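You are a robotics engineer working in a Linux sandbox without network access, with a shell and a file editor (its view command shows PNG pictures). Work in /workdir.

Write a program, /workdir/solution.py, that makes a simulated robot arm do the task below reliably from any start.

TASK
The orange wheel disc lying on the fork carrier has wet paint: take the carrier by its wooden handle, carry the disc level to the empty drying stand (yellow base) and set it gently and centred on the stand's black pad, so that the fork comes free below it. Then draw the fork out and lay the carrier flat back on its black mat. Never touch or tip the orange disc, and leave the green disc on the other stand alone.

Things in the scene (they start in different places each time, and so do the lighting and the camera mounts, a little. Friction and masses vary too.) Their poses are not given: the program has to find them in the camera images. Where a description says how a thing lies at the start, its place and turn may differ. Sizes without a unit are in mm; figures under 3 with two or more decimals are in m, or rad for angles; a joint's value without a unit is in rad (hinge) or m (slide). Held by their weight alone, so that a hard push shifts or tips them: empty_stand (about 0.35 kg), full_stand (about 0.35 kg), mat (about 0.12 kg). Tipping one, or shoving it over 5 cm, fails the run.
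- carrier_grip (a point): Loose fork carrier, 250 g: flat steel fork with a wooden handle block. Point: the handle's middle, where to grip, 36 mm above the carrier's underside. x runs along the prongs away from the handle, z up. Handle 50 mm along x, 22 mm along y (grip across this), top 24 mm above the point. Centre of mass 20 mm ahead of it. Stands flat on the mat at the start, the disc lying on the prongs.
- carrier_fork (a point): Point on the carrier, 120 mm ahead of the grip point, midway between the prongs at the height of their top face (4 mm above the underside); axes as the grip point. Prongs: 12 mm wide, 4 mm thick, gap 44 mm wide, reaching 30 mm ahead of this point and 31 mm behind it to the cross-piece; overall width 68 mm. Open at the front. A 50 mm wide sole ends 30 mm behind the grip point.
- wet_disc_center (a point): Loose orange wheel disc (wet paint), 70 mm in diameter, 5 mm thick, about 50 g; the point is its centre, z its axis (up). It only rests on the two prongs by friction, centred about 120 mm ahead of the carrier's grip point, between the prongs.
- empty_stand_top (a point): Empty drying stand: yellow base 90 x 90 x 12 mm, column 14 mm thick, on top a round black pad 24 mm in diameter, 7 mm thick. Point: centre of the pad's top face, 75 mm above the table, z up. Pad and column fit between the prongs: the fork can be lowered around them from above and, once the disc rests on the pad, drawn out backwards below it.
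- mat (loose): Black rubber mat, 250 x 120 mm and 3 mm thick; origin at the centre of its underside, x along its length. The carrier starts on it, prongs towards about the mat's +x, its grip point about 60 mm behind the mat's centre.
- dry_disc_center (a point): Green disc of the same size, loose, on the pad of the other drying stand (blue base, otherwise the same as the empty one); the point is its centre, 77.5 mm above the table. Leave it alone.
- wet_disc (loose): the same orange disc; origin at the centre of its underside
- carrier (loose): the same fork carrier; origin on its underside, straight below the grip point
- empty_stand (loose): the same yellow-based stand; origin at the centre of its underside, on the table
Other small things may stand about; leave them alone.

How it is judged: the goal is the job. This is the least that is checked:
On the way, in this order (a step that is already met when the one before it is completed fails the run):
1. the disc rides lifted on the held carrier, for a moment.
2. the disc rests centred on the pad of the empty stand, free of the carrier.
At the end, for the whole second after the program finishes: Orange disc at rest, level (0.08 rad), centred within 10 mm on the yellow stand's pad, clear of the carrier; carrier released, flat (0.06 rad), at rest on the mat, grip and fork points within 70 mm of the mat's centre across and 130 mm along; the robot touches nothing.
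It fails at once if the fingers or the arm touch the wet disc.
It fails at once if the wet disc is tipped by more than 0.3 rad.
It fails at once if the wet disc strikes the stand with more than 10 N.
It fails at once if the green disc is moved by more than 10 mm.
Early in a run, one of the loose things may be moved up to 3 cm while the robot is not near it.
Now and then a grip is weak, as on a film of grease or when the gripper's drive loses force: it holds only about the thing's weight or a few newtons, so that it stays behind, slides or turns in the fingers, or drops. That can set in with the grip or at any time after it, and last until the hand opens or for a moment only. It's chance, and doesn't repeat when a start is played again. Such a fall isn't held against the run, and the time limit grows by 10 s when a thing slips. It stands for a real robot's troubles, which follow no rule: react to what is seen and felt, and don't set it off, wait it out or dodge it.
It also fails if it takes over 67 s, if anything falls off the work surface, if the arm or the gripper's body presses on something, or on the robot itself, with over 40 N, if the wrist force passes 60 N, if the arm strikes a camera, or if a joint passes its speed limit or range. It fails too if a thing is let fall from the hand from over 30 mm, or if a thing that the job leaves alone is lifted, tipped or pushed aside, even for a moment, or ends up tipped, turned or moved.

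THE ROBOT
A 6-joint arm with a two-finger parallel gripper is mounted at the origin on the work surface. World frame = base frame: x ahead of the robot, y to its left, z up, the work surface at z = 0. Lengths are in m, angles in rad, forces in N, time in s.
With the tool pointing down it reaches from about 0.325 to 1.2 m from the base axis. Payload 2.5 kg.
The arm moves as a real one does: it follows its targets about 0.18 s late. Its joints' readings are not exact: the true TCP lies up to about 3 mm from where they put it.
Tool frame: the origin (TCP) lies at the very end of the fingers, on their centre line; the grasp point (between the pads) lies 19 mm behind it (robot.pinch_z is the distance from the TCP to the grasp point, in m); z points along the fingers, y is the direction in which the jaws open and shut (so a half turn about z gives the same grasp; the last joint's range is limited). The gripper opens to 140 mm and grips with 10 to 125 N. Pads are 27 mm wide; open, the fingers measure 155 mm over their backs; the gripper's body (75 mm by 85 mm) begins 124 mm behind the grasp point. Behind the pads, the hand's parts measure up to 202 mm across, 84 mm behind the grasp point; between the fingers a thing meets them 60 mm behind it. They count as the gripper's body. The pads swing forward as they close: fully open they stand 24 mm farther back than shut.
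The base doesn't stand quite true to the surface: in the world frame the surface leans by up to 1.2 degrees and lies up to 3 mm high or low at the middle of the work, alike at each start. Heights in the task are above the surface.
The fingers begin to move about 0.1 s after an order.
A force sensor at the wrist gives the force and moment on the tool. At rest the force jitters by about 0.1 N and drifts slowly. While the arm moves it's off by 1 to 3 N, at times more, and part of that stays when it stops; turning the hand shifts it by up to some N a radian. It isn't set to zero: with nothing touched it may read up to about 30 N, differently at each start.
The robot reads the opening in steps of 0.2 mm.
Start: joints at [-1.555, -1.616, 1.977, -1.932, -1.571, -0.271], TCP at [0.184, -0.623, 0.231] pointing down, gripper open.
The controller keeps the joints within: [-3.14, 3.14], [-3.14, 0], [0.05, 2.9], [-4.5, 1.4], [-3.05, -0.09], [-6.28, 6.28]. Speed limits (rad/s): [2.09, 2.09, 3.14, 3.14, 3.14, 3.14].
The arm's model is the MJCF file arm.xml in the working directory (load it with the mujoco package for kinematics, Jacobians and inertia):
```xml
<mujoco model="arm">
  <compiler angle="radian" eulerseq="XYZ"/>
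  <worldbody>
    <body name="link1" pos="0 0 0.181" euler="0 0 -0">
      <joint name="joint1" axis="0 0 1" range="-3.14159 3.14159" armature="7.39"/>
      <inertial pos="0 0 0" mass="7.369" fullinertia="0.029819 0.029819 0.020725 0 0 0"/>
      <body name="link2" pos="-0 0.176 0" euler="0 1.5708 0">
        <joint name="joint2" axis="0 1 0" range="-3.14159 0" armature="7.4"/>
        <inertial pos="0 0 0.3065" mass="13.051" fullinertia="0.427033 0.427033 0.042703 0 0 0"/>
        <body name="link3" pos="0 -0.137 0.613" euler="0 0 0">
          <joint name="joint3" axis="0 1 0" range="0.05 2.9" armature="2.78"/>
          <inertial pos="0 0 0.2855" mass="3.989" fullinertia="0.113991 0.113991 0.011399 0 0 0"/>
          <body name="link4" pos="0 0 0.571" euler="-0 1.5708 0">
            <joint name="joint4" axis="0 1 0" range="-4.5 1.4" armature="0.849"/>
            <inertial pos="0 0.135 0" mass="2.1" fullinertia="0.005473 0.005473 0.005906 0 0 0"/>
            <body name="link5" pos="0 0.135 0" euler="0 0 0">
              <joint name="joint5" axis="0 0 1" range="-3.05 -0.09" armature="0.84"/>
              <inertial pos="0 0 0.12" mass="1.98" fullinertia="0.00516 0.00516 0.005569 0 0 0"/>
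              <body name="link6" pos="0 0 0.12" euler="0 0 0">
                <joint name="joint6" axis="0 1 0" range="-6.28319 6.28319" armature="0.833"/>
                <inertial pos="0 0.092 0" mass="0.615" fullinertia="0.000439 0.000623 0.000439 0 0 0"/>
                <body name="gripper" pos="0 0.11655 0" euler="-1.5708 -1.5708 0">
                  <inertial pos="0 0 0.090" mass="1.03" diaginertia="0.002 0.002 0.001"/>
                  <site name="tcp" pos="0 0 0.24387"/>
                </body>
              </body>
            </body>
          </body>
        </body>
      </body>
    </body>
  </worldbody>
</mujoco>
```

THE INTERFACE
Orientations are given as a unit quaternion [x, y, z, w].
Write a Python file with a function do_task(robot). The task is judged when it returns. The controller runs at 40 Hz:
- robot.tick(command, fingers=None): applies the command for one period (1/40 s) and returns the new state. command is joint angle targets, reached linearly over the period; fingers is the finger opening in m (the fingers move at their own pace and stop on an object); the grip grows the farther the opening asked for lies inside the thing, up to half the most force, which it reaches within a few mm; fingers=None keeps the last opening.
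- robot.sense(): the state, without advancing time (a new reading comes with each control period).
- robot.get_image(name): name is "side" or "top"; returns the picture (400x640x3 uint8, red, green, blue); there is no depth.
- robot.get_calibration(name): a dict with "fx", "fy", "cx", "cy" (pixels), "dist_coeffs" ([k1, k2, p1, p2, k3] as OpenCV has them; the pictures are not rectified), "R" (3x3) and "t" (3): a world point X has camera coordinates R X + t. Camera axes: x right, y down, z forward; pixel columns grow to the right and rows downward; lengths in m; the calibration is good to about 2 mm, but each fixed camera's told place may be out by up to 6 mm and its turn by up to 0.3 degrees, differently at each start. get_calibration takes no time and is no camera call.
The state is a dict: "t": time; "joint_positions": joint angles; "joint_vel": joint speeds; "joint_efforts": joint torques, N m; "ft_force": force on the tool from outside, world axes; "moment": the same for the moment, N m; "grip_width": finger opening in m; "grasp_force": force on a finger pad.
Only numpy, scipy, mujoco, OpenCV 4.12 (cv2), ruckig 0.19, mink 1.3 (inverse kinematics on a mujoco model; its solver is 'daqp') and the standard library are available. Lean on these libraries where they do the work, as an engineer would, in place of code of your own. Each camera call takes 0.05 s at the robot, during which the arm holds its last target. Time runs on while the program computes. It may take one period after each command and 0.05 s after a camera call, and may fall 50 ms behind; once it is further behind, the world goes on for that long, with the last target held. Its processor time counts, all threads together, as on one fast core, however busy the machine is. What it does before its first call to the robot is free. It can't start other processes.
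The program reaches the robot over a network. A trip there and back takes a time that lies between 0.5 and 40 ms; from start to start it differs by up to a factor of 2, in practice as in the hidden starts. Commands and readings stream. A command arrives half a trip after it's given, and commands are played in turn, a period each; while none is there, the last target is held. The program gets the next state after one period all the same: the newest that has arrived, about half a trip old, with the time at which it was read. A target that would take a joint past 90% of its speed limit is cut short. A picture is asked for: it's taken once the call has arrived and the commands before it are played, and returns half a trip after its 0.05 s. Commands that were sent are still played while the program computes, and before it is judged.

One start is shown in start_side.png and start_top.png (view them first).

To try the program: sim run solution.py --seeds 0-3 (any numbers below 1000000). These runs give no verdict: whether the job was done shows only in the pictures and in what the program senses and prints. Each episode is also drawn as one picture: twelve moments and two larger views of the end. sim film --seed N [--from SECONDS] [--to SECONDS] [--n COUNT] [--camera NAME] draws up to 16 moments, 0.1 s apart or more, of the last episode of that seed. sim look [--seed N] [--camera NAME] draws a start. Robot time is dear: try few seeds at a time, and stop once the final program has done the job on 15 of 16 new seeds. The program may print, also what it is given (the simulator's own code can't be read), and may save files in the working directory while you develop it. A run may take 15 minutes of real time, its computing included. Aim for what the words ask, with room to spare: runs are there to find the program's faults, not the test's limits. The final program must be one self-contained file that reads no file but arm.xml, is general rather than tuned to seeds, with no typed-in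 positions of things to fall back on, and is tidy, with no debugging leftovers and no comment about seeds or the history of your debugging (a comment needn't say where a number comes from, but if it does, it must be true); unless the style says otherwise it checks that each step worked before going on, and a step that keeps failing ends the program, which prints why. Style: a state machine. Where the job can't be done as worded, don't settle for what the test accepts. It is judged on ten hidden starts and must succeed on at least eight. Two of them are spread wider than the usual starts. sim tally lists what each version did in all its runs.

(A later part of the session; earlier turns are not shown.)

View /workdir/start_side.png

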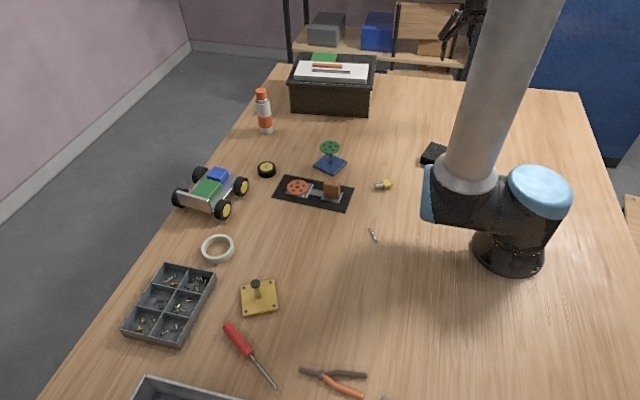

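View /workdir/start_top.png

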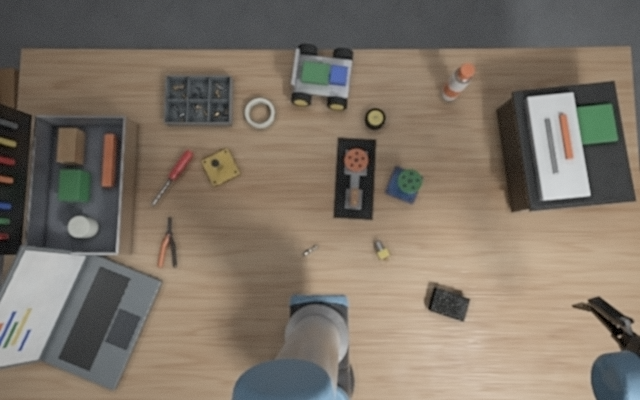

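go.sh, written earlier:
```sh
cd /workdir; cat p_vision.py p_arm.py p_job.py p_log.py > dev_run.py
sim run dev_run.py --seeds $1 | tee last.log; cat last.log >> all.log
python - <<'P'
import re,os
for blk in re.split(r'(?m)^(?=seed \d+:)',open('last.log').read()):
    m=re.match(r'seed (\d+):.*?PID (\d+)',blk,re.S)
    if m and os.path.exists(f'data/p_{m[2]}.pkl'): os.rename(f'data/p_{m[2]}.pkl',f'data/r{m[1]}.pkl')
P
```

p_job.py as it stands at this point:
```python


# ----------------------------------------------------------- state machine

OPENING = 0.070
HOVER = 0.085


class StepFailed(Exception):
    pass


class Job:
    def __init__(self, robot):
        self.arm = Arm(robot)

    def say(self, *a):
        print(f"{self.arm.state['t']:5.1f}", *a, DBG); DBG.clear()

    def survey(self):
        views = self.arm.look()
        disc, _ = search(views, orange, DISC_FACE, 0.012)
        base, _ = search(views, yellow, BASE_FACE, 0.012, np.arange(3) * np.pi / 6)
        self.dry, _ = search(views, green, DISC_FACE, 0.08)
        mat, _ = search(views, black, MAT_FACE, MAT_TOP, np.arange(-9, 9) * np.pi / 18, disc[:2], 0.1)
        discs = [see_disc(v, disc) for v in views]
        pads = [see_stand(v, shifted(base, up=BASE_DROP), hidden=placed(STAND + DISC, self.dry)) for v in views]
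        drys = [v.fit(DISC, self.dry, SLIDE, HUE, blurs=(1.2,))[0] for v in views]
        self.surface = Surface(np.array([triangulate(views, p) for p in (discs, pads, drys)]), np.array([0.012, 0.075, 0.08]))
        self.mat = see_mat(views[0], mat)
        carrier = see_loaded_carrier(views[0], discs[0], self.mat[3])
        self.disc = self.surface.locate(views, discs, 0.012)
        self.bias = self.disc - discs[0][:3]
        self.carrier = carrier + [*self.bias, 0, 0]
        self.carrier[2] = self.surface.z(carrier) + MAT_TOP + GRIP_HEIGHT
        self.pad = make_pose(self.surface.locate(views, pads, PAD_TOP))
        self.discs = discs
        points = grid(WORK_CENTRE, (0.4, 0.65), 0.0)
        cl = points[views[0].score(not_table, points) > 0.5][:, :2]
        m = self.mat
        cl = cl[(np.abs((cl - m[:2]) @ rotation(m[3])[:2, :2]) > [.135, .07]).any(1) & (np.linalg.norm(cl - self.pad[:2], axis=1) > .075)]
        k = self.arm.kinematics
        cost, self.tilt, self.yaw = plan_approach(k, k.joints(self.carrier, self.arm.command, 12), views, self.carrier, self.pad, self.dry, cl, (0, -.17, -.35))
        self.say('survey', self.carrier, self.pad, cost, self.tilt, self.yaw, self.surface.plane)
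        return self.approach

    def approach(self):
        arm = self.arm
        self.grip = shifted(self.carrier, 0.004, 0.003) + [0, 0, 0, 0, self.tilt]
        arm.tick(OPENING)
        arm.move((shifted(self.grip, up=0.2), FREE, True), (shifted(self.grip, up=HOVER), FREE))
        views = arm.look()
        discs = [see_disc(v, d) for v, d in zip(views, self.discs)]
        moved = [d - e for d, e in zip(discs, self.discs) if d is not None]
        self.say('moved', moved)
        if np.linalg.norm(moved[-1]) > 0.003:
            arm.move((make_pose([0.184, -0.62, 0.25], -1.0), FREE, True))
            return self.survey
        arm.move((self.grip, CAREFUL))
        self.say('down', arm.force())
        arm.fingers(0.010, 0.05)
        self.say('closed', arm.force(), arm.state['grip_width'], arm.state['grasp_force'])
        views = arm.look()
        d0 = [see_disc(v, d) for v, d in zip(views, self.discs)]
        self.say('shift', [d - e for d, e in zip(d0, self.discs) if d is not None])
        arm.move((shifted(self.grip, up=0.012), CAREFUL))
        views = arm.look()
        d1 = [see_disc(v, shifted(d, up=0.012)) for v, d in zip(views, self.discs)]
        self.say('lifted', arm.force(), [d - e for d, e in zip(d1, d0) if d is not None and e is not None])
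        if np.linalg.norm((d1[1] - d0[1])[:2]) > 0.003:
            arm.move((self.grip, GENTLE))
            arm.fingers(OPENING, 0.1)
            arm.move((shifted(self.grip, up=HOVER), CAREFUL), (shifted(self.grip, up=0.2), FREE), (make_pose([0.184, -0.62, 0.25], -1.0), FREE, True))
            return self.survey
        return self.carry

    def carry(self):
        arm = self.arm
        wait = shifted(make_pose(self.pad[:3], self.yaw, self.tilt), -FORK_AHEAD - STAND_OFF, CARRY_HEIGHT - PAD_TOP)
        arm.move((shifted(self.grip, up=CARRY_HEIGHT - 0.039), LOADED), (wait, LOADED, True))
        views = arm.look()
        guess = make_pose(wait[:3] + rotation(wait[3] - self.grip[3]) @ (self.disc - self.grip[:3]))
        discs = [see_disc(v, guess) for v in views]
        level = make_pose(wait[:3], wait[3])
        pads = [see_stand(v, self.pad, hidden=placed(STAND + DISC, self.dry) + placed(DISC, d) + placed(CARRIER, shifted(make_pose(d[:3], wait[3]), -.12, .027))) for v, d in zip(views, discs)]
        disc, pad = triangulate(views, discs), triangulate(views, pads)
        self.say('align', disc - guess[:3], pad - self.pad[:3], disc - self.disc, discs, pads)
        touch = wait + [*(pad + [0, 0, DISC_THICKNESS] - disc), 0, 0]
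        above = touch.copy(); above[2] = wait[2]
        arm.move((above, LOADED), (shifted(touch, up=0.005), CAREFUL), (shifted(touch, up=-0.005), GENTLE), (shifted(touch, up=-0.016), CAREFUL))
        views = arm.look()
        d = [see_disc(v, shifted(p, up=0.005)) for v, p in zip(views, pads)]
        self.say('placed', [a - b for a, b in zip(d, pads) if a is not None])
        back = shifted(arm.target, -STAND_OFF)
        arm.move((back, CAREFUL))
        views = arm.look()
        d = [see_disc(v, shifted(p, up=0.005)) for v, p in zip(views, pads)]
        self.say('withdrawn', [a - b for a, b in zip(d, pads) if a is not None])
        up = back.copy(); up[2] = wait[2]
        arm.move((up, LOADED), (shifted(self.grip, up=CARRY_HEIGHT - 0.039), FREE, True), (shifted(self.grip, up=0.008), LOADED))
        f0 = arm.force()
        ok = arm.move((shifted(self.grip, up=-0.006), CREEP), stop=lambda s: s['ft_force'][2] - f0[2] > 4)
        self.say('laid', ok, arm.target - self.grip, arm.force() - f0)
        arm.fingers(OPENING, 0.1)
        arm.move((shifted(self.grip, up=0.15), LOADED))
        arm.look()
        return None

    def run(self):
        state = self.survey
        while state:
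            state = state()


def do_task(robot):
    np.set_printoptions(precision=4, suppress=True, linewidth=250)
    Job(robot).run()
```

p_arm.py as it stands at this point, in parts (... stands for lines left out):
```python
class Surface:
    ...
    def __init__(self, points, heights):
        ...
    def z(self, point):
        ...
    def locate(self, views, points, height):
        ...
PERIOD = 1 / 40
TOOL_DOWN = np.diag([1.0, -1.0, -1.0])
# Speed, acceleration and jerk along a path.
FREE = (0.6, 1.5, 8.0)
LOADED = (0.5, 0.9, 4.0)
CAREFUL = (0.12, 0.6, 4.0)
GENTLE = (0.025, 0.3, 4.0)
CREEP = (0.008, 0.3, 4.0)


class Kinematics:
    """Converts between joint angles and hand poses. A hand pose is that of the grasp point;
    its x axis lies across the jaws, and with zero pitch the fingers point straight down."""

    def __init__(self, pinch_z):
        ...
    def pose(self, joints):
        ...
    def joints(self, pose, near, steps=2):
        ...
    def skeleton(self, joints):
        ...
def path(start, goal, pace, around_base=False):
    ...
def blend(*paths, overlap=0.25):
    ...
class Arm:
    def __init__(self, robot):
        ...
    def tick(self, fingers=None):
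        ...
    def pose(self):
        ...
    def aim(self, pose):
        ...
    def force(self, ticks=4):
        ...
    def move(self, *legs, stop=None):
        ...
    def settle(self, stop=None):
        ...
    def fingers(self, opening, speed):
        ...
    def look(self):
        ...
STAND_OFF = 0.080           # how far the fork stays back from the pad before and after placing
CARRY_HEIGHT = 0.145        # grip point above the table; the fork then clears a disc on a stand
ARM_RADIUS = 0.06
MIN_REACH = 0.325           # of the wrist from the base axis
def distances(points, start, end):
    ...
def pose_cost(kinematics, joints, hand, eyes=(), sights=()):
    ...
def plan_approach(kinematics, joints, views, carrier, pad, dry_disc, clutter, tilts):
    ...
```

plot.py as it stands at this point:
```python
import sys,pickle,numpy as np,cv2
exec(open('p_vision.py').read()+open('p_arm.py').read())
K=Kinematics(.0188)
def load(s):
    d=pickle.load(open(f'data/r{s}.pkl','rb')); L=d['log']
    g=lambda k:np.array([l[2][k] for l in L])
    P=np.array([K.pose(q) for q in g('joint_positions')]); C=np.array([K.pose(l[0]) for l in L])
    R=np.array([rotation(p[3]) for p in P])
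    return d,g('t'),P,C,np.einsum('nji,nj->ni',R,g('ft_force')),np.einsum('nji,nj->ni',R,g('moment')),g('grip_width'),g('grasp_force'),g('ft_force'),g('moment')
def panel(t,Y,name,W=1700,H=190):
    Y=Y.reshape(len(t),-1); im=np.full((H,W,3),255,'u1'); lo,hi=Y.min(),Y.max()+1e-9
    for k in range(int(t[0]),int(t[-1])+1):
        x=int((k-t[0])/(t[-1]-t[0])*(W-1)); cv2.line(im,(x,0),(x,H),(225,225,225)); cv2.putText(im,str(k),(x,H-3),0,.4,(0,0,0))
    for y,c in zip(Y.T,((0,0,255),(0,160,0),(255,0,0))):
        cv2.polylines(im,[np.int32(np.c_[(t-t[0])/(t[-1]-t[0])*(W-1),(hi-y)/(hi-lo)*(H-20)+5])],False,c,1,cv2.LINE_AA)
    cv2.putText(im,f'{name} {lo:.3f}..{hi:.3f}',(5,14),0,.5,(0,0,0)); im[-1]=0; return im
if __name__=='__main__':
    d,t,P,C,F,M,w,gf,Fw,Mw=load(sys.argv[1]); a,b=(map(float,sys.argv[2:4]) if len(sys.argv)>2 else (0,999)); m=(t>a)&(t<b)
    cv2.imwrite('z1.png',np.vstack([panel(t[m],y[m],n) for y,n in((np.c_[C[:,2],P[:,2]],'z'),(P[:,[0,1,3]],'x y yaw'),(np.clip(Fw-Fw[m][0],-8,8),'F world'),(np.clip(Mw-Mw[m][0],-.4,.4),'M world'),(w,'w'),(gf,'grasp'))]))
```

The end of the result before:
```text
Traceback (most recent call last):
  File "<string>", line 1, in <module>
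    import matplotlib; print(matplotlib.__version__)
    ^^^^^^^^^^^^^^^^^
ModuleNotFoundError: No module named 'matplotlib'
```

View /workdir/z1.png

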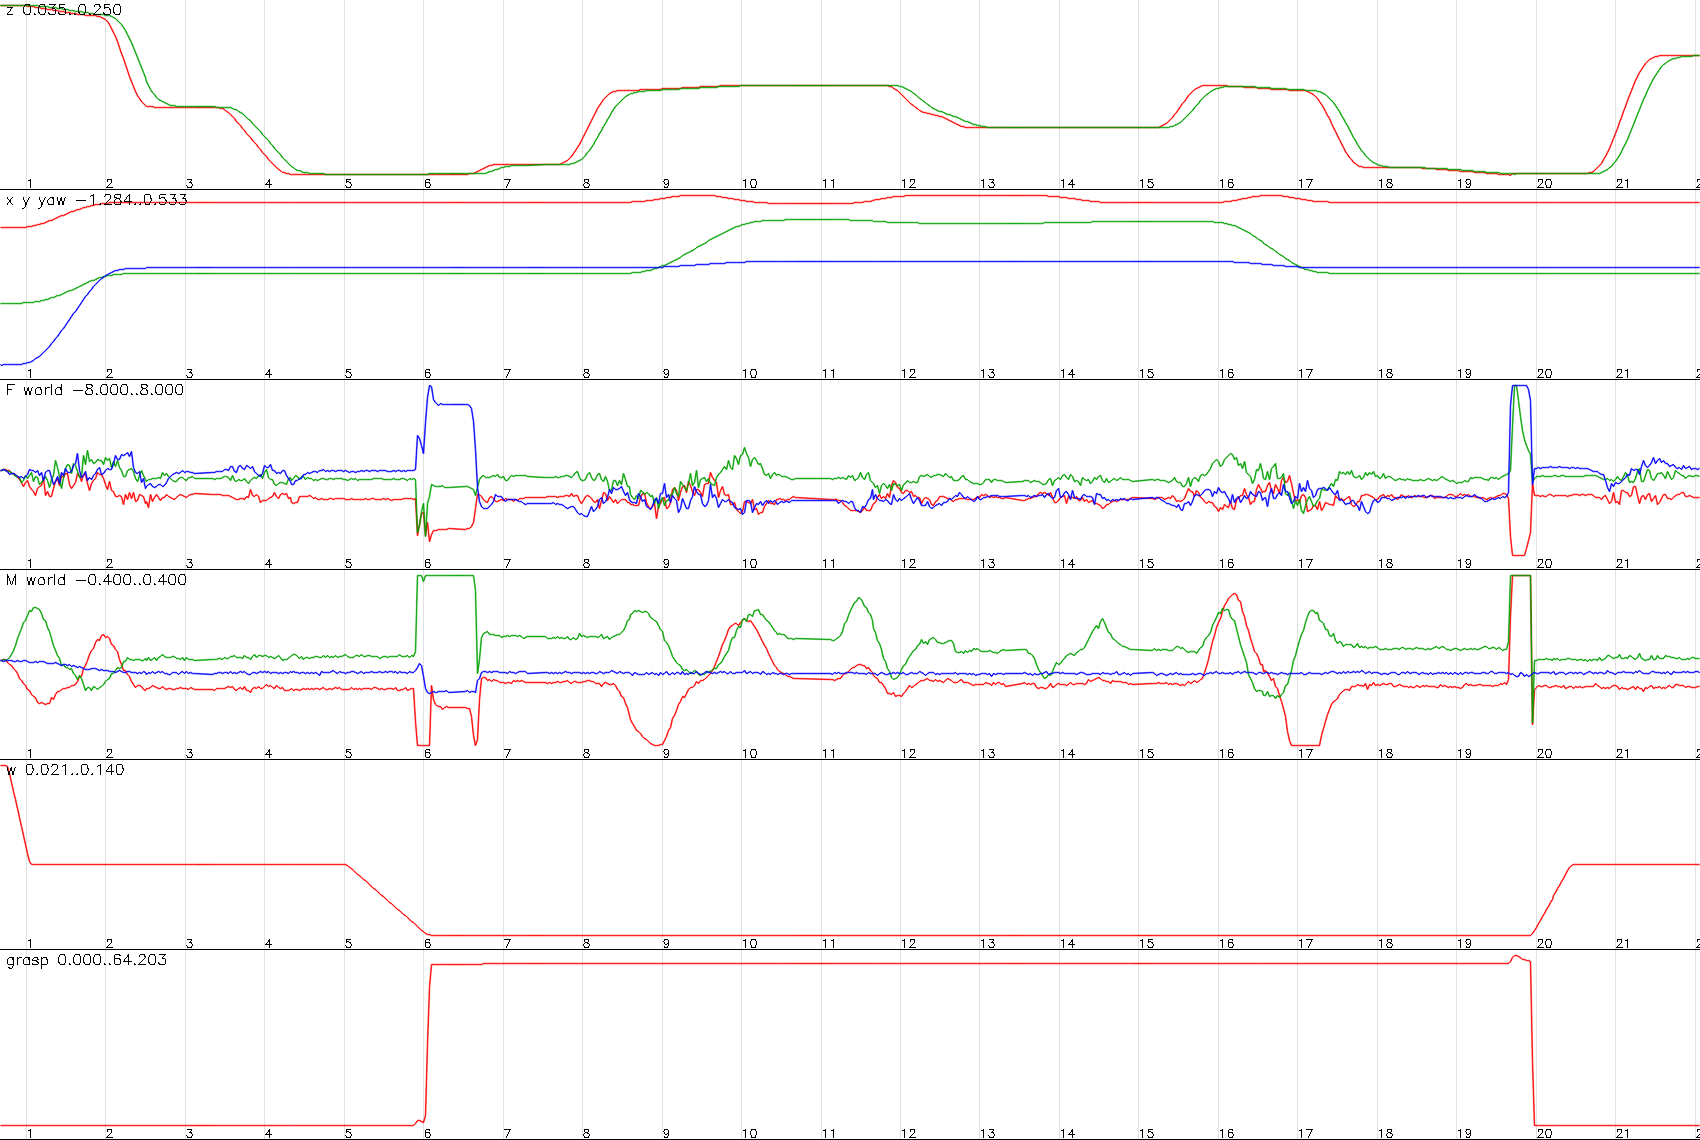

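```bash
cd /workdir; python - <<'E'
s=open('p_job.py').read()
s=s.replace("shifted(self.grip, up=0.008), LOADED","shifted(self.grip, up=0.004), LOADED").replace("f0[2] > 4)","f0[2] > 1.5)").replace("> 0.003:\n            arm.move((self.grip, GENTLE","> 0.006:\n            arm.move((self.grip, GENTLE")
open('p_job.py','w').write(s)
s=open('p_arm.py').read()
s=s.replace("CREEP = (0.008","CREEP = (0.004")
open('p_arm.py','w').write(s)
E
bash go.sh 2-9 | sed 's/\[(.disc.*//; s/array//g; s/, 0\.  *, 0\.  *\]/]/g' | cut -c1-200
```

```text
seed 2: ran (23.83 s, 0.74 s of it while the program computed)
  peaks (forces smoothed over 0.04 s; joint_speed as a share of its limit): {'wrist_N': 8.77, 'joint_speed': 0.51}
  printed:
    PID 10320
      0.0 survey [ 0.4855 -0.2972  0.0338 -0.0967  0.    ] [0.5303 0.3912 0.0811 0.     0.    ] 0.43865963036409183 0 0.11195691655871476 [-0.0007 -0.0051  0.0168] 
      3.1 moved [([0.    , 0.0002, 0.    ]), ([0.0002, 0.0001, 0.    ])] 
      4.9 down [ -0.0556  -2.1335 -11.3989] []
      6.3 closed [-1.5631 -2.732  -5.4858] 0.020805999999999998 60.52955389022827 []
      6.3 shift [([0.0003, 0.0026, 0.    ]), ([0.0008, 0.0022, 0.    ])] 
      7.5 lifted [ -0.738   -2.232  -14.5176] [([-0.0005,  0.0007,  0.012 ,  0.    ,  0.    ]), ([-0.0008,  0.0021,  0.012 ,  0.    ,  0.    ])] 
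     10.8 align [-0.001   0.0019 -0.0018] [ 0.0164  0.0102 -0.0068] [-0.1584  0.6932  0.1126] [([0.4493, 0.3799, 0.1202]), ([0.4501, 0.3814, 0.1202])] [([0.5451, 0.3992, 0.0811, 0.689 , 0.    ]), ([0.
     13.4 placed [([ 0.0008,  0.0011,  0.005 , -0.689 ,  0.    ]), ([ 0.0003, -0.0007,  0.005 , -0.6584,  0.    ])] 
     15.1 withdrawn [([ 0.001 ,  0.0015,  0.005 , -0.689 ,  0.    ]), ([ 0.0004, -0.0004,  0.005 , -0.6584,  0.    ])] 
     20.1 laid False [-0.0001  0.0002  0.0005 -0.      0.0003] [-4.3509  2.2001  9.9297] []
seed 3: ran (24.18 s, 0.78 s of it while the program computed)
  peaks (forces smoothed over 0.04 s; joint_speed as a share of its limit): {'wrist_N': 14.61, 'joint_speed': 0.67}
  printed:
    PID 10324
      0.0 survey [ 0.424   0.2696  0.0412 -0.2411  0.    ] [ 0.5059 -0.2413  0.0753  0.      0.    ] 0.16523421989513778 0 -0.09589911421298541 [-0.0001 -0.0111  0.0019] 
      4.1 moved [([-0.0001,  0.    ,  0.    ,  0.    ,  0.    ]), ([-0.    ,  0.0001,  0.    ,  0.    ,  0.    ])] 
      5.8 down [3.7055 0.0167 0.161 ] []
      7.2 closed [0.3838 1.8088 9.9408] 0.020805999999999998 60.221782108149 []
      7.2 shift [([ 0.0001, -0.0019,  0.    ,  0.    ,  0.    ]), ([ 0.   , -0.002,  0.   ,  0.   ,  0.   ])] 
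      8.5 lifted [ 3.2141 -0.1348 -2.8703] [([-0.0012, -0.0012,  0.012 ,  0.    ,  0.    ]), ([-0.0014, -0.0002,  0.012 ,  0.    ,  0.    ])] 
     11.5 align [-0.001  -0.0022  0.004 ] [ 0.0214 -0.0086 -0.0017] [-0.1193 -0.4757  0.1051] [([ 0.4266, -0.2354,  0.1139,  0.    ,  0.    ]), ([ 0.4265, -0.24  ,  0.1139,  0.    ,  0.    ])] [([ 0.5
     14.1 placed [([ 0.0005, -0.0009,  0.005 , -0.2146,  0.    ]), ([-0.0001, -0.0027,  0.005 , -0.246 ,  0.    ])] 
     15.8 withdrawn [([ 0.0007, -0.0015,  0.005 , -0.2146,  0.    ]), ([-0.0001, -0.0029,  0.005 , -0.246 ,  0.    ])] 
     20.5 laid False [-0.0002 -0.      0.0007  0.      0.0003] [-8.5453 -2.5634 14.9072] []
seed 4: ran (23.11 s, 0.85 s of it while the program computed)
  peaks (forces smoothed over 0.04 s; joint_speed as a share of its limit): {'wrist_N': 11.88, 'joint_speed': 0.6}
  printed:
    PID 10322
      0.0 survey [ 0.4777  0.0783  0.0377 -0.1567  0.    ] [ 0.5053 -0.1381  0.0756  0.      0.    ] 0.9089600053218982 0 0.08229055148084258 [-0.0004  0.0027 -0.0087] 
      3.6 moved [([0.0001, 0.0004, 0.    ]), ([0.0001, 0.0001, 0.    ])] 
      5.4 down [-8.1849 -1.0373 -2.9257] []
      6.9 closed [-13.4215  -3.0704   6.7594] 0.020805999999999998 60.571401715278625 []
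      6.9 shift [([-0.    ,  0.0006,  0.    ,  0.    ,  0.    ]), ([0.0003, 0.0002, 0.    ])] 
      8.2 lifted [-7.9629 -1.0626 -6.4894] [([-0.0005,  0.0003,  0.012 ,  0.    ,  0.    ]), ([-0.0009,  0.0012,  0.012 ,  0.    ,  0.    ])] 
     10.7 align [ 0.0014  0.0027 -0.0017] [ 0.0201 -0.0086 -0.0059] [-0.1736 -0.2018  0.1032] [([ 0.4205, -0.1402,  0.1161,  0.    ,  0.    ]), ([ 0.4259, -0.1384,  0.1161,  0.    ,  0.    ])] [([ 0.5
     13.3 placed [([ 0.0001, -0.0008,  0.005 , -0.249 ,  0.    ]), ([-0.0012, -0.0004,  0.005 , -0.2476,  0.    ])] 
     15.0 withdrawn [([ 0.0006, -0.0012,  0.005 , -0.249 ,  0.    ]), ([-0.001 , -0.0005,  0.005 , -0.2476,  0.    ])] 
     19.4 laid False [-0.0002  0.      0.0003  0.      0.0004] [-4.1082 -0.4683  8.1851] []
seed 5: ran (23.47 s, 0.71 s of it while the program computed)
  peaks (forces smoothed over 0.04 s; joint_speed as a share of its limit): {'wrist_N': 15.75, 'joint_speed': 0.78}
  printed:
    PID 10321
      0.0 survey [0.392  0.2926 0.0424 0.2396 0.    ] [0.579  0.0384 0.0756 0.     0.    ] 0.5155944888484274 -0.17 0.4152160958641148 [0.0001 0.0003 0.0113] 
      4.2 moved [([-0., -0.,  0.,  0.,  0.]), ([-0., -0.,  0.,  0.,  0.])] 
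      5.9 down [  1.2152 -11.6221  -2.2145] []
      7.3 closed [ -4.9676 -18.0199   9.6113] 0.020805999999999998 60.49592077732086 []
      7.3 shift [([0.0001, 0.0002, 0.    ]), ([0.0001, 0.0001, 0.    ])] 
      8.5 lifted [  0.9263 -10.7959  -4.9351] [([-0.0009,  0.0002,  0.012 ,  0.    ,  0.    ]), ([-0.0009,  0.0007,  0.012 ,  0.    ,  0.    ])] 
     11.2 align [-0.0013  0.0026  0.0019] [-0.0259  0.0121  0.0018] [-0.0077 -0.3133  0.1021] [([0.5044, 0.0069, 0.1159]), ([0.506 , 0.0051, 0.1159])] [([0.5521, 0.0504, 0.0756, 0.6147, 0.    ]), ([0.
     13.6 placed [([ 0.0004, -0.0005,  0.005 , -0.6147,  0.    ]), ([-0.001 ,  0.0001,  0.005 , -0.6183,  0.    ])] 
     15.2 withdrawn [([ 0.0004, -0.0004,  0.005 , -0.6147,  0.    ]), ([-0.001 ,  0.0001,  0.005 , -0.6183,  0.    ])] 
     19.8 laid False [-0.0002 -0.0001  0.0004  0.      0.0005] [-0.3693 -0.5656  3.1512] []
seed 6: ran (22.37 s, 0.73 s of it while the program computed)
  peaks (forces smoothed over 0.04 s; joint_speed as a share of its limit): {'wrist_N': 16.21, 'joint_speed': 0.5}
  printed:
    PID 12806
      0.0 survey [ 0.4905 -0.305   0.0375 -0.1251  0.    ] [0.7002 0.0204 0.0764 0.     0.    ] 0.3602276638036053 -0.17 -0.1453648055632103 [-0.0005  0.0154 -0.0012] 
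      3.1 moved [([-0.0001,  0.0002,  0.    ,  0.    ,  0.    ]), ([-0.0001,  0.0002,  0.    ,  0.    ,  0.    ])] 
      4.9 down [-6.1123 10.296   1.0614] []
      6.3 closed [-11.2368  15.9579  12.4967] 0.0206 60.54915189743042 []
      6.3 shift [([-0.0001,  0.0002,  0.    ,  0.    ,  0.    ]), ([-0.0002,  0.0001,  0.    ,  0.    ,  0.    ])] 
      7.5 lifted [-6.1087 10.4571 -1.6786] [([-0.0004,  0.0002,  0.012 ,  0.    ,  0.    ]), ([-0.0006,  0.0008,  0.012 ,  0.    ,  0.    ])] 
     10.2 align [-0.0004 -0.0016 -0.0056] [ 0.0243 -0.003  -0.0013] [0.0071 0.3509 0.1002] [([0.619 , 0.0307, 0.1183]), ([0.6211, 0.0364, 0.1183])] [([0.7218, 0.0169, 0.0764, 1.3377, 0.    ]), ([0.726
     12.7 placed [([ 0.0006,  0.0003,  0.005 , -1.3377,  0.    ]), ([-0.001 ,  0.0012,  0.005 , -1.3314,  0.    ])] 
     14.2 withdrawn [([ 0.0006,  0.0003,  0.005 , -1.3377,  0.    ]), ([-0.001 ,  0.0011,  0.005 , -1.3314,  0.    ])] 
     18.7 laid False [-0.0002  0.0001  0.0002 -0.      0.0004] [-8.4075  5.1176 15.842 ] []
seed 7: ran (9.38 s, 0.94 s of it while the program computed)
  peaks (forces smoothed over 0.04 s; joint_speed as a share of its limit): {'wrist_N': 11.77, 'joint_speed': 0.36}
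  printed:
    PID 12809
      0.0 survey [ 0.4534 -0.1886  0.0385 -0.2922  0.    ] [0.6348 0.0219 0.0748 0.     0.    ] 0.36238659132302015 -0.17 -0.3145553933197367 [-0.0004  0.0066 -0.0039] 
      3.5 moved [([0.0001, 0.0001, 0.    ]), ([0.0003, 0.0001, 0.    ])] 
      5.3 down [ 1.2396 -7.2141  1.1236] []
      6.8 closed [-4.4564 -5.9501 10.4467] 0.0206 60.55302143096924 []
      6.8 shift [([0.0001, 0.0006, 0.    ]), ([-0.0001,  0.0005,  0.    ,  0.    ,  0.    ])] 
      8.1 lifted [ 1.423  -6.9501 -1.9045] [([-0.0009,  0.0003,  0.012 ,  0.    ,  0.    ])] 
    Traceback (most recent call last):
      File "/workdir/dev_run.py", line 649, in do_task
        try: _do(L)
             ~~~^^^
      File "/workdir/dev_run.py", line 634, in do_task
        Job(robot).run()
        ~~~~~~~~~~~~~~^^
      File "/workdir/dev_run.py", line 629, in run
        state = state()
      File "/workdir/dev_run.py", line 587, in approach
        if np.linalg.norm((d1[1] - d0[1])[:2]) > 0.006:
                           ~~~~~~^~~~~~~
    TypeError: unsupported operand type(s) for -: 'NoneType' and 'float'
seed 8: ran (23.74 s, 1.38 s of it while the program computed)
  peaks (forces smoothed over 0.04 s; joint_speed as a share of its limit): {'wrist_N': 10.41, 'joint_speed': 0.51}
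  printed:
    PID 12812
      0.0 survey [ 0.5647 -0.0801  0.0398  0.13    0.    ] [ 0.5153 -0.3629  0.0766  0.      0.    ] 0.13905091645782447 0 0.25904706968124913 [ 0.0006 -0.0017 -0.0026] 
      4.0 moved [([-0., -0.,  0.,  0.,  0.])] 
      5.7 down [2.5818 0.8641 6.896 ] []
      7.2 closed [-0.3975  3.1168 15.7414] 0.020394 60.544369490735335 []
      7.2 shift [([ 0.0006, -0.0022,  0.    ,  0.    ,  0.    ])] 
      8.5 lifted [2.501  0.5407 3.9422] [([-0.0008,  0.0007,  0.012 ,  0.    ,  0.    ])] 
     11.3 align [-0.0001  0.0018  0.0062] [0.0138 0.0059 0.004 ] [-0.2499 -0.3175  0.11  ] [([ 0.4393, -0.3825,  0.1164,  0.    ,  0.    ]), ([ 0.4364, -0.3895,  0.1164,  0.    ,  0.    ])] [([ 0.5312
     13.9 placed [([-0.0011, -0.0006,  0.005 , -1.3943,  0.    ]), ([-0.001 ,  0.0004,  0.005 , -1.3904,  0.    ])] 
     15.6 withdrawn [([-0.0009, -0.0001,  0.005 , -1.3943,  0.    ]), ([-0.0006,  0.0005,  0.005 , -1.3904,  0.    ])] 
     20.0 laid False [-0.0002  0.0001  0.0005  0.      0.0004] [-4.4609  0.3416  8.3179] []
seed 9: ran (36.74 s, 0.97 s of it while the program computed)
  peaks (forces smoothed over 0.04 s; joint_speed as a share of its limit): {'wrist_N': 21.41, 'joint_speed': 0.68}
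  printed:
    PID 13016
      0.0 survey [0.3828 0.257  0.0453 0.1286 0.    ] [ 0.5134 -0.1985  0.0709  0.      0.    ] 0.026035745681385086 0 0.15462448281869606 [-0.0012 -0.0134  0.0193] 
      4.0 moved [([ 0.0002, -0.0001,  0.    ,  0.    ,  0.    ]), ([ 0.0001, -0.0001,  0.    ,  0.    ,  0.    ])] 
      5.8 down [-4.7589 -1.8666 -6.2565] []
      7.2 closed [-3.3624 -2.7165 -4.8123] 0.021424 20.666113793849945 []
      7.2 shift [([-0.0001,  0.0038,  0.    ,  0.    ,  0.    ]), ([-0.0002,  0.0041,  0.    ,  0.    ,  0.    ])] 
      8.4 lifted [-4.9262 -2.0813 -7.9876] [([-0.0011, -0.0027,  0.012 ,  0.    ,  0.    ]), ([-0.0018,  0.0066,  0.012 ,  0.    ,  0.    ])] 
     14.4 survey [0.3827 0.2625 0.0451 0.1373 0.    ] [ 0.5321 -0.1906  0.0711  0.      0.    ] 0.04235590166759981 0 0.17970501248945797 [-0.0012 -0.0139  0.0179] 
     18.2 moved [([ 0.0002, -0.0001,  0.    ,  0.    ,  0.    ]), ([ 0.0001, -0.    ,  0.    ,  0.    ,  0.    ])] 
     20.0 down [-4.9806 -1.7876 -6.0907] []
     21.4 closed [-4.9195 -4.1191 -0.3789] 0.0206 60.29237398894679 []
     21.4 shift [([0.0001, 0.0037, 0.    ]), ([-0.0002,  0.0036,  0.    ,  0.    ,  0.    ])] 
     22.6 lifted [-4.9175 -1.5525 -9.3967] [([-0.0012,  0.0002,  0.012 ,  0.    ,  0.    ]), ([-0.0009,  0.0007,  0.012 ,  0.    ,  0.    ])] 
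     25.5 align [ 0.0038  0.0014 -0.0264] [-0.001  -0.0035 -0.0093] [-0.0483 -0.483   0.0666] [([ 0.4575, -0.2013,  0.1097,  0.    ,  0.    ]), ([ 0.452 , -0.1741,  0.1097,  0.    ,  0.    ])] [([ 0.5
     27.8 placed [([-0.0007, -0.0006,  0.005 , -1.2793,  0.    ]), ([ 0.0001,  0.0006,  0.005 , -1.2409,  0.    ])] 
     29.5 withdrawn [([-0.0007, -0.0006,  0.005 , -1.2793,  0.    ]), ([ 0.0001,  0.0005,  0.005 , -1.2409,  0.    ])] 
     33.0 laid False [ 0.0001 -0.      0.0041  0.0001 -0.0003] [-4.3594 -2.2188  7.2066] []
seed 2 drawn, picture: /workdir/pics/film_36_2.png
seed 3 drawn, picture: /workdir/pics/film_36_3.png
seed 4 drawn, picture: /workdir/pics/film_36_4.png
seed 5 drawn, picture: /workdir/pics/film_36_5.png
seed 6 drawn, picture: /workdir/pics/film_36_6.png
seed 7 drawn, picture: /workdir/pics/film_36_7.png
seed 8 drawn, picture: /workdir/pics/film_36_8.png
seed 9 drawn, picture: /workdir/pics/film_36_9.png
8 run
```

```bash
cd /workdir; grep -A9 "^seed 7: ran" last.log | cut -c1-50,140-400; python plot.py 9 20 35; cp z1.png z2.png; python plot.py 9 5.5 11; sim tally | tail -3
python - <<'E'
import pickle,cv2,numpy as np
exec(open('p_vision.py').read())
T=[]
for s,idx,X in((7,(5,7),[.57,-.22,.02]),(9,(7,15,17),None)):
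    d=pickle.load(open(f'data/r{s}.pkl','rb'))
    print([(round(i[0]['t'],1) if i[0] else 0,i[1]) for i in d['imgs']])
    for i in idx:
        v=View(d['imgs'][i][2],d['cal']['side']); P=X or ([.46,.26,.03] if i<16 else [.42,-.2,.11])
        u=np.int32(v.project(np.array(P))); T.append(cv2.resize(d['imgs'][i][2][u[1]-40:u[1]+40,u[0]-50:u[0]+50,::-1],None,fx=6,fy=6,interpolation=cv2.INTER_CUBIC))
cv2.imwrite('z3.png',np.vstack([np.hstack(T[:3]),np.hstack(T[3:]+[T[0]*0])]))
E
```

View /workdir/z1.png

View /workdir/z2.png

View /workdir/z3.png

```text
seed 7: ran (9.38 s, 0.94 s of it while the progra
  peaks (forces smoothed over 0.04 s; joint_speed 
  printed:
    PID 12809
      0.0 survey [ 0.4534 -0.1886  0.0385 -0.2922 67 [-0.0004  0.0066 -0.0039] [('disc', 0.74, 0.97), ('disc', 0.6, 0.91), ('stand', 0.78, 0.73), ('stand', 0.73, 0.61), ('mat', 0.58, 0.97), ('carrier', 0.83)]
      3.5 moved [array([0.0001, 0.0001, 0.    , 0.'disc', 0.61, 0.85)]
      5.3 down [ 1.2396 -7.2141  1.1236] []
      6.8 closed [-4.4564 -5.9501 10.4467] 0.0206 
      6.8 shift [array([0.0001, 0.0006, 0.    , 0.7), ('disc', 0.6, 0.77)]
      8.1 lifted [ 1.423  -6.9501 -1.9045] [array(5)]
version 3, dev_run.py: 2 runs, on seeds 0-1; peak wrist force 25 N, highest fall 0 mm, largest shift of a thing to be left alone 0 mm
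version 4, dev_run.py: 8 runs, on seeds 2-9; peak wrist force 21 N, highest fall 4 mm, largest shift of a thing to be left alone 0 mm
The program as it stands hasn't run.
[(0, 'top'), (0, 'side'), (3.5, 'top'), (3.5, 'side'), (6.8, 'top'), (6.8, 'side'), (7.8, 'top'), (7.8, 'side')]
[(0, 'top'), (0, 'side'), (4.0, 'top'), (4.0, 'side'), (7.2, 'top'), (7.2, 'side'), (8.2, 'top'), (8.2, 'side'), (14.4, 'top'), (14.4, 'side'), (18.2, 'top'), (18.2, 'side'), (21.4, 'top'), (21.4, 'side'), (22.3, 'top'), (22.3, 'side'), (25.5, 'top'), (25.5, 'side'), (27.8, 'top'), (27.8, 'side'), (29.5, 'top'), (29.5, 'side'), (35.3, 'top'), (35.3, 'side')]
```

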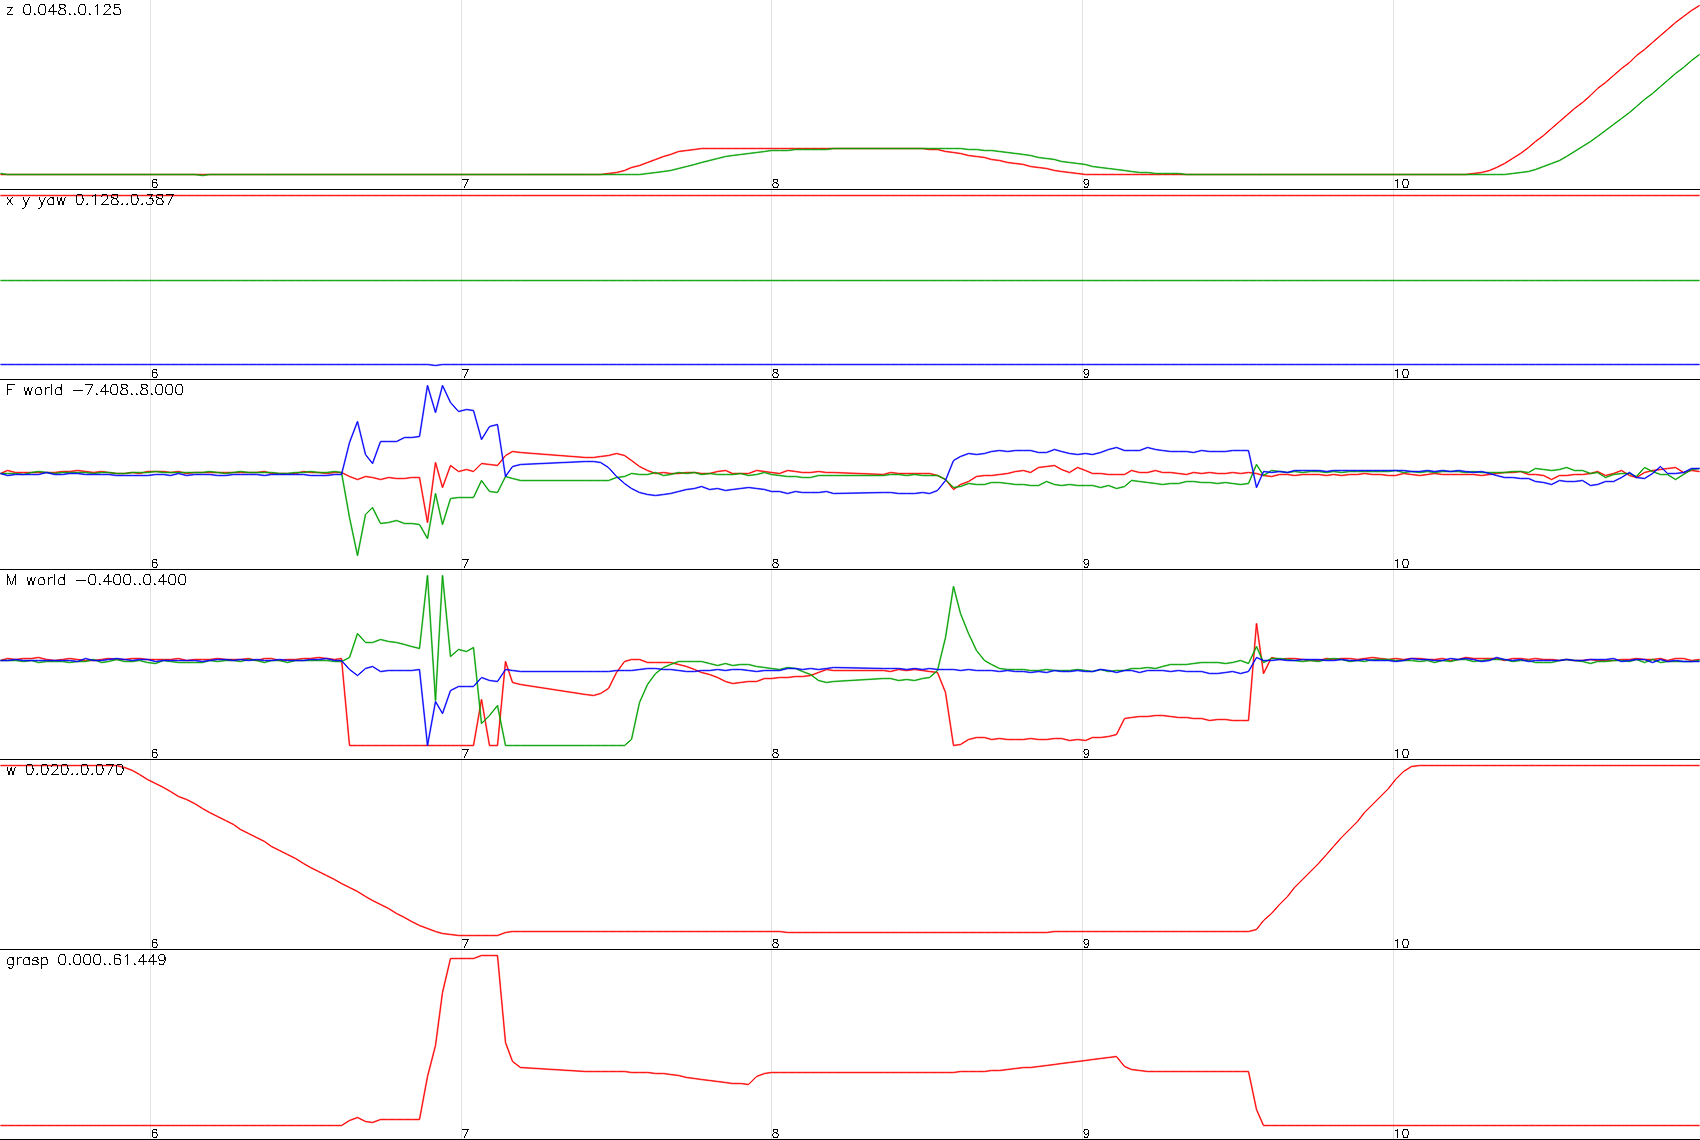

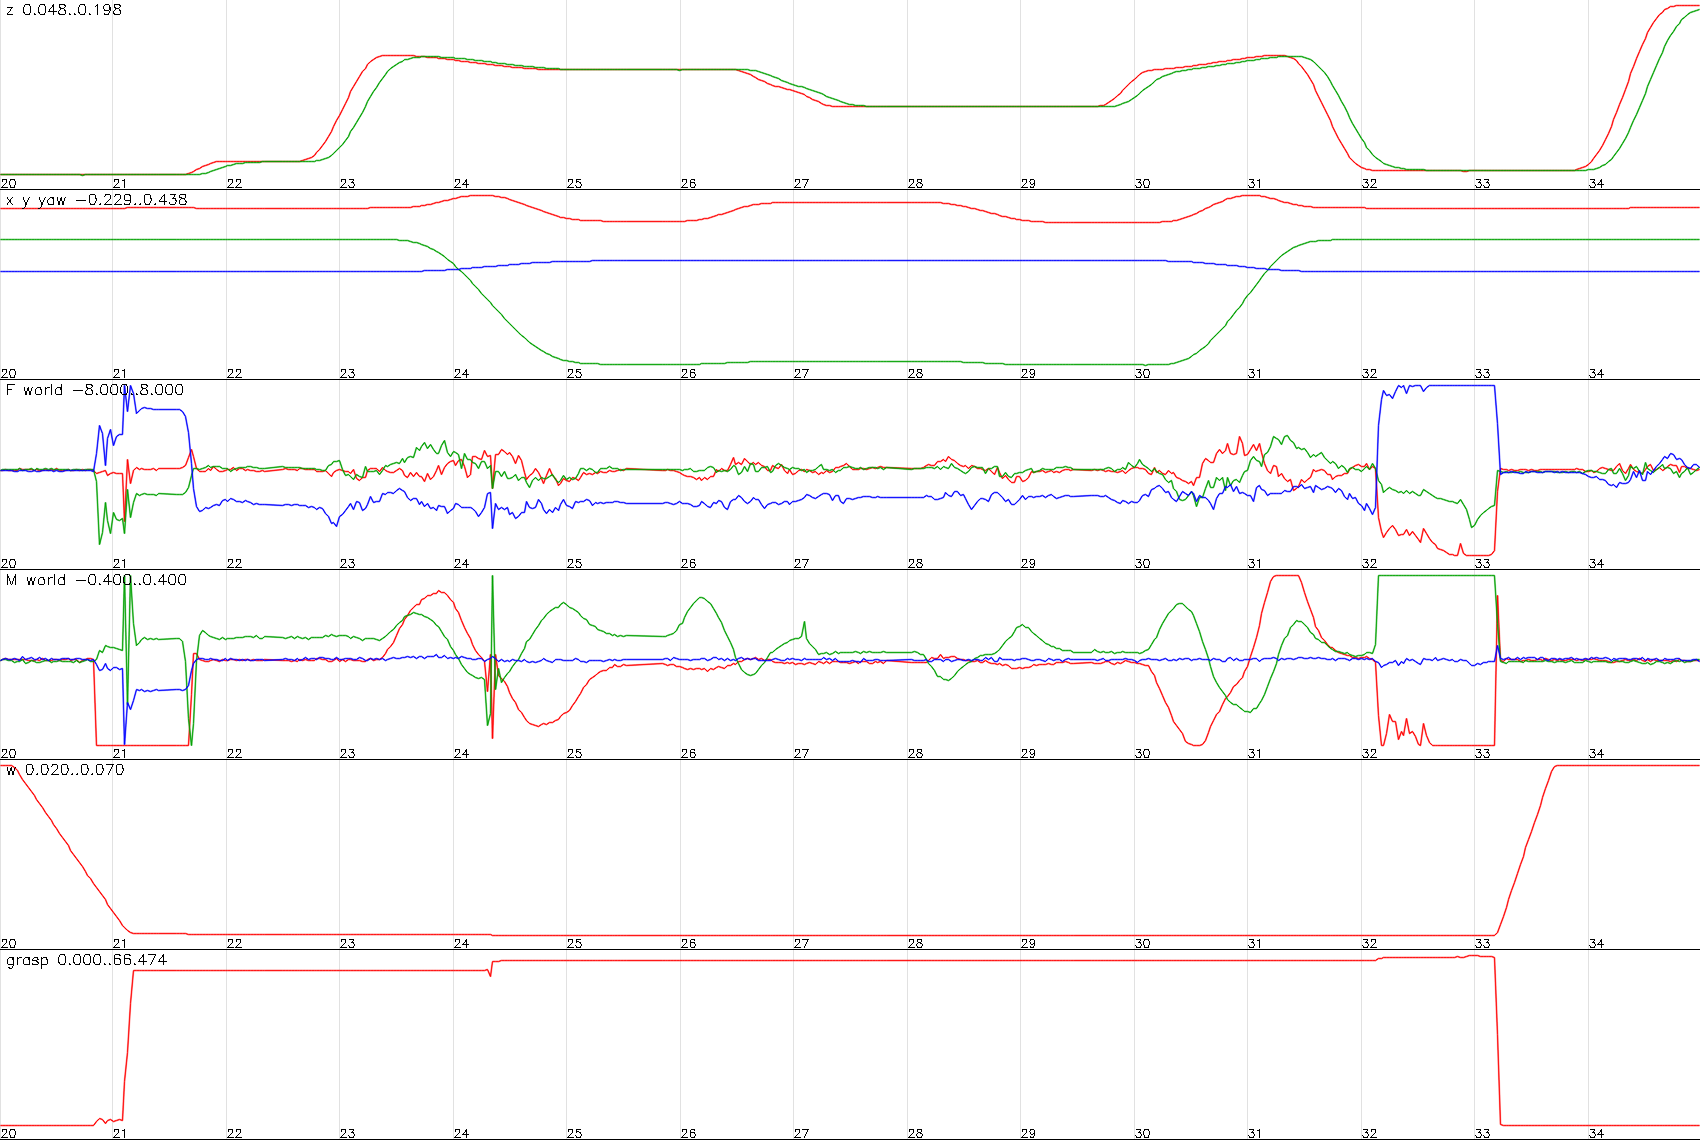

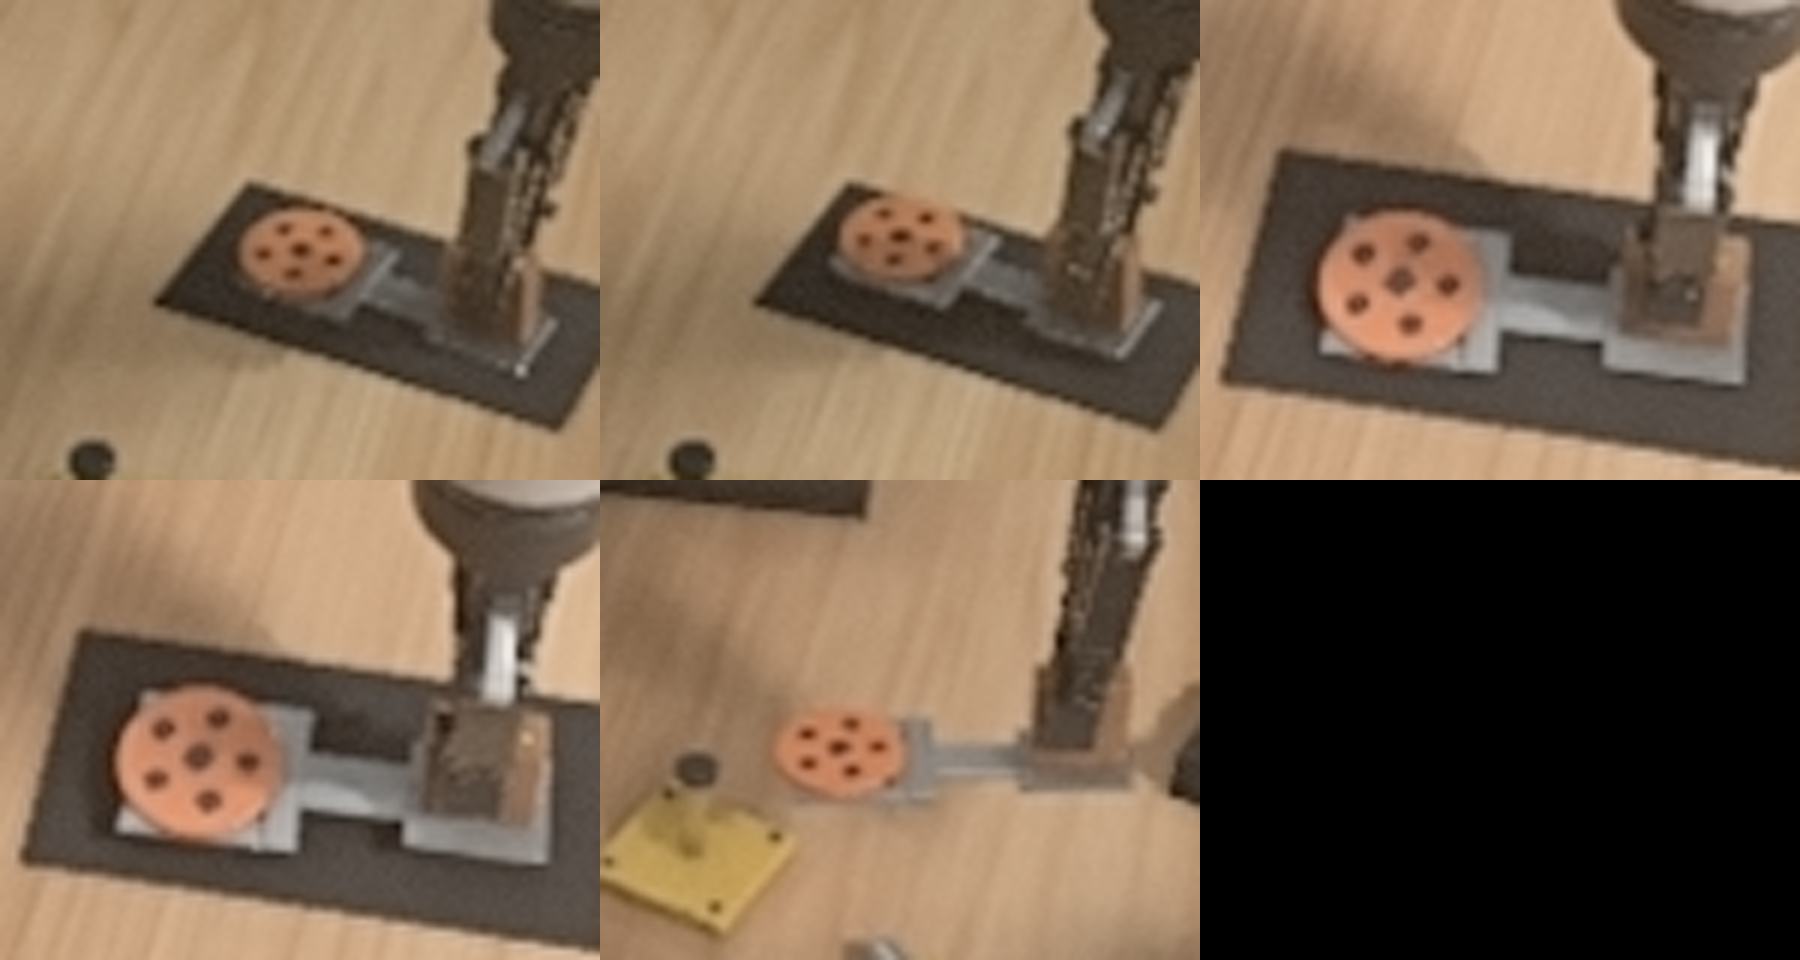

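```bash
cd /workdir; cat > dev6.py <<'E'
from plot import *
np.set_printoptions(precision=3,suppress=True,linewidth=220)
d=pickle.load(open('data/r7.pkl','rb')); v=View(d['imgs'][7][2],d['cal']['side'])
g=make_pose([.574,-.224,.024]); p,c=search([v],orange,DISC_FACE,g[2],centre=g[:2],radius=.04); print(p,c)
print(v.fit(DISC,p,SLIDE,HUE,blurs=(1.2,))); print(see_disc(v,g),DBG)
for s in (0,1,2,3,4,5,6,8,9):
    d,t,P,C,F,M,w,gf,Fw,Mw=load(s)
    T=[i[0]['t'] for i in d['imgs'][2::2]][-6:]
    i0=np.nonzero((t<T[0])&(w>.069))[0][-1]
    def at(X,tt): i=np.searchsorted(t,tt); return X[i-2:i+1].mean(0)-X[i0-3:i0].mean(0)
    tl=t[np.nonzero((t>T[4]+1)&(P[:,2]<P[i0,2]+.03))[0][0]]
    m=(t>T[1])&(t<tl); j=np.r_[0,0,np.linalg.norm(np.diff(M,2,axis=0),axis=1)]
    print(s,'Fz',np.array([at(F,x)[2] for x in T[1:5]]),'My',np.array([at(M,x)[1] for x in T[1:5]]),'Mx',np.array([at(M,x)[0] for x in T[1:5]]),'jerk',np.sort(j[m])[-3:],'gf',np.ptp(gf[m]).round(2))
d,t,P,C,F,M,w,gf,Fw,Mw=load(0)
for i in np.nonzero((t>5.8)&(t<6.2))[0]: print(d['log'][i][1],w[i],gf[i])
E
python dev6.py
```

```text
[ 0.578 -0.224  0.024  0.     0.   ] 0.6707539
(array([ 0.574, -0.232,  0.024,  0.   ,  0.   ]), np.float64(0.767847960928405))
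None [('disc', 0.67, 0.09)]
0 Fz [-3.091 -2.808 -2.422 -2.694] My [0.092 0.077 0.019 0.024] Mx [0.011 0.04  0.019 0.022] jerk [0.048 0.049 0.051] gf 0.08
1 Fz [-3.022 -3.349 -2.624 -2.836] My [0.115 0.11  0.043 0.057] Mx [0.01  0.04  0.03  0.036] jerk [0.046 0.052 0.052] gf 0.09
2 Fz [-3.017 -3.259 -2.664 -2.736] My [0.084 0.08  0.013 0.026] Mx [0.008 0.043 0.029 0.028] jerk [0.061 0.106 0.156] gf 0.13
3 Fz [-3.016 -3.179 -2.298 -2.468] My [0.114 0.121 0.057 0.061] Mx [ 0.003 -0.029 -0.018 -0.024] jerk [0.05  0.075 0.078] gf 0.23
4 Fz [-3.556 -2.971 -2.014 -2.392] My [0.127 0.153 0.069 0.074] Mx [0.006 0.047 0.05  0.041] jerk [0.051 0.082 0.107] gf 0.09
5 Fz [-2.687 -2.668 -2.614 -2.108] My [0.276 0.393 0.323 0.358] Mx [0.059 0.036 0.021 0.059] jerk [0.094 0.097 0.109] gf 0.06
6 Fz [-2.582 -2.703 -2.042 -2.527] My [0.275 0.278 0.191 0.194] Mx [ 0.007  0.033 -0.002  0.023] jerk [0.082 0.082 0.086] gf 0.1
8 Fz [-2.872 -3.206 -2.516 -2.51 ] My [0.133 0.151 0.065 0.078] Mx [ 0.008 -0.007 -0.    -0.001] jerk [0.048 0.049 0.057] gf 0.17
9 Fz [-3.182 -3.029 -2.516 -2.405] My [0.105 0.121 0.042 0.049] Mx [ 0.01  -0.015 -0.013 -0.017] jerk [1.976 2.004 3.873] gf 5.95
0.025928979591836737 0.031724 0.0
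0.024703673469387753 0.030487999999999998 0.0
0.023478367346938776 0.029252 0.0
0.0222530612244898 0.028016 0.5166851542890072
0.021027755102040815 0.026779999999999998 1.5572412684559822
0.01980244897959184 0.025544 1.8444954603910446
0.01857714285714286 0.024308 1.454373523592949
0.017351836734693878 0.023072 1.1148535832762718
0.0161265306122449 0.022042 3.4353299997746944
0.014901224489795924 0.021424 30.277429819107056
0.01367591836734694 0.021012 51.74884915351868
0.012450612244897963 0.020805999999999998 60.56784689426422
0.011225306122448986 0.020805999999999998 60.67997217178345
0.01 0.020805999999999998 60.65176784992218
None 0.020805999999999998 60.64081370830536
None 0.020805999999999998 60.63767731189728
```

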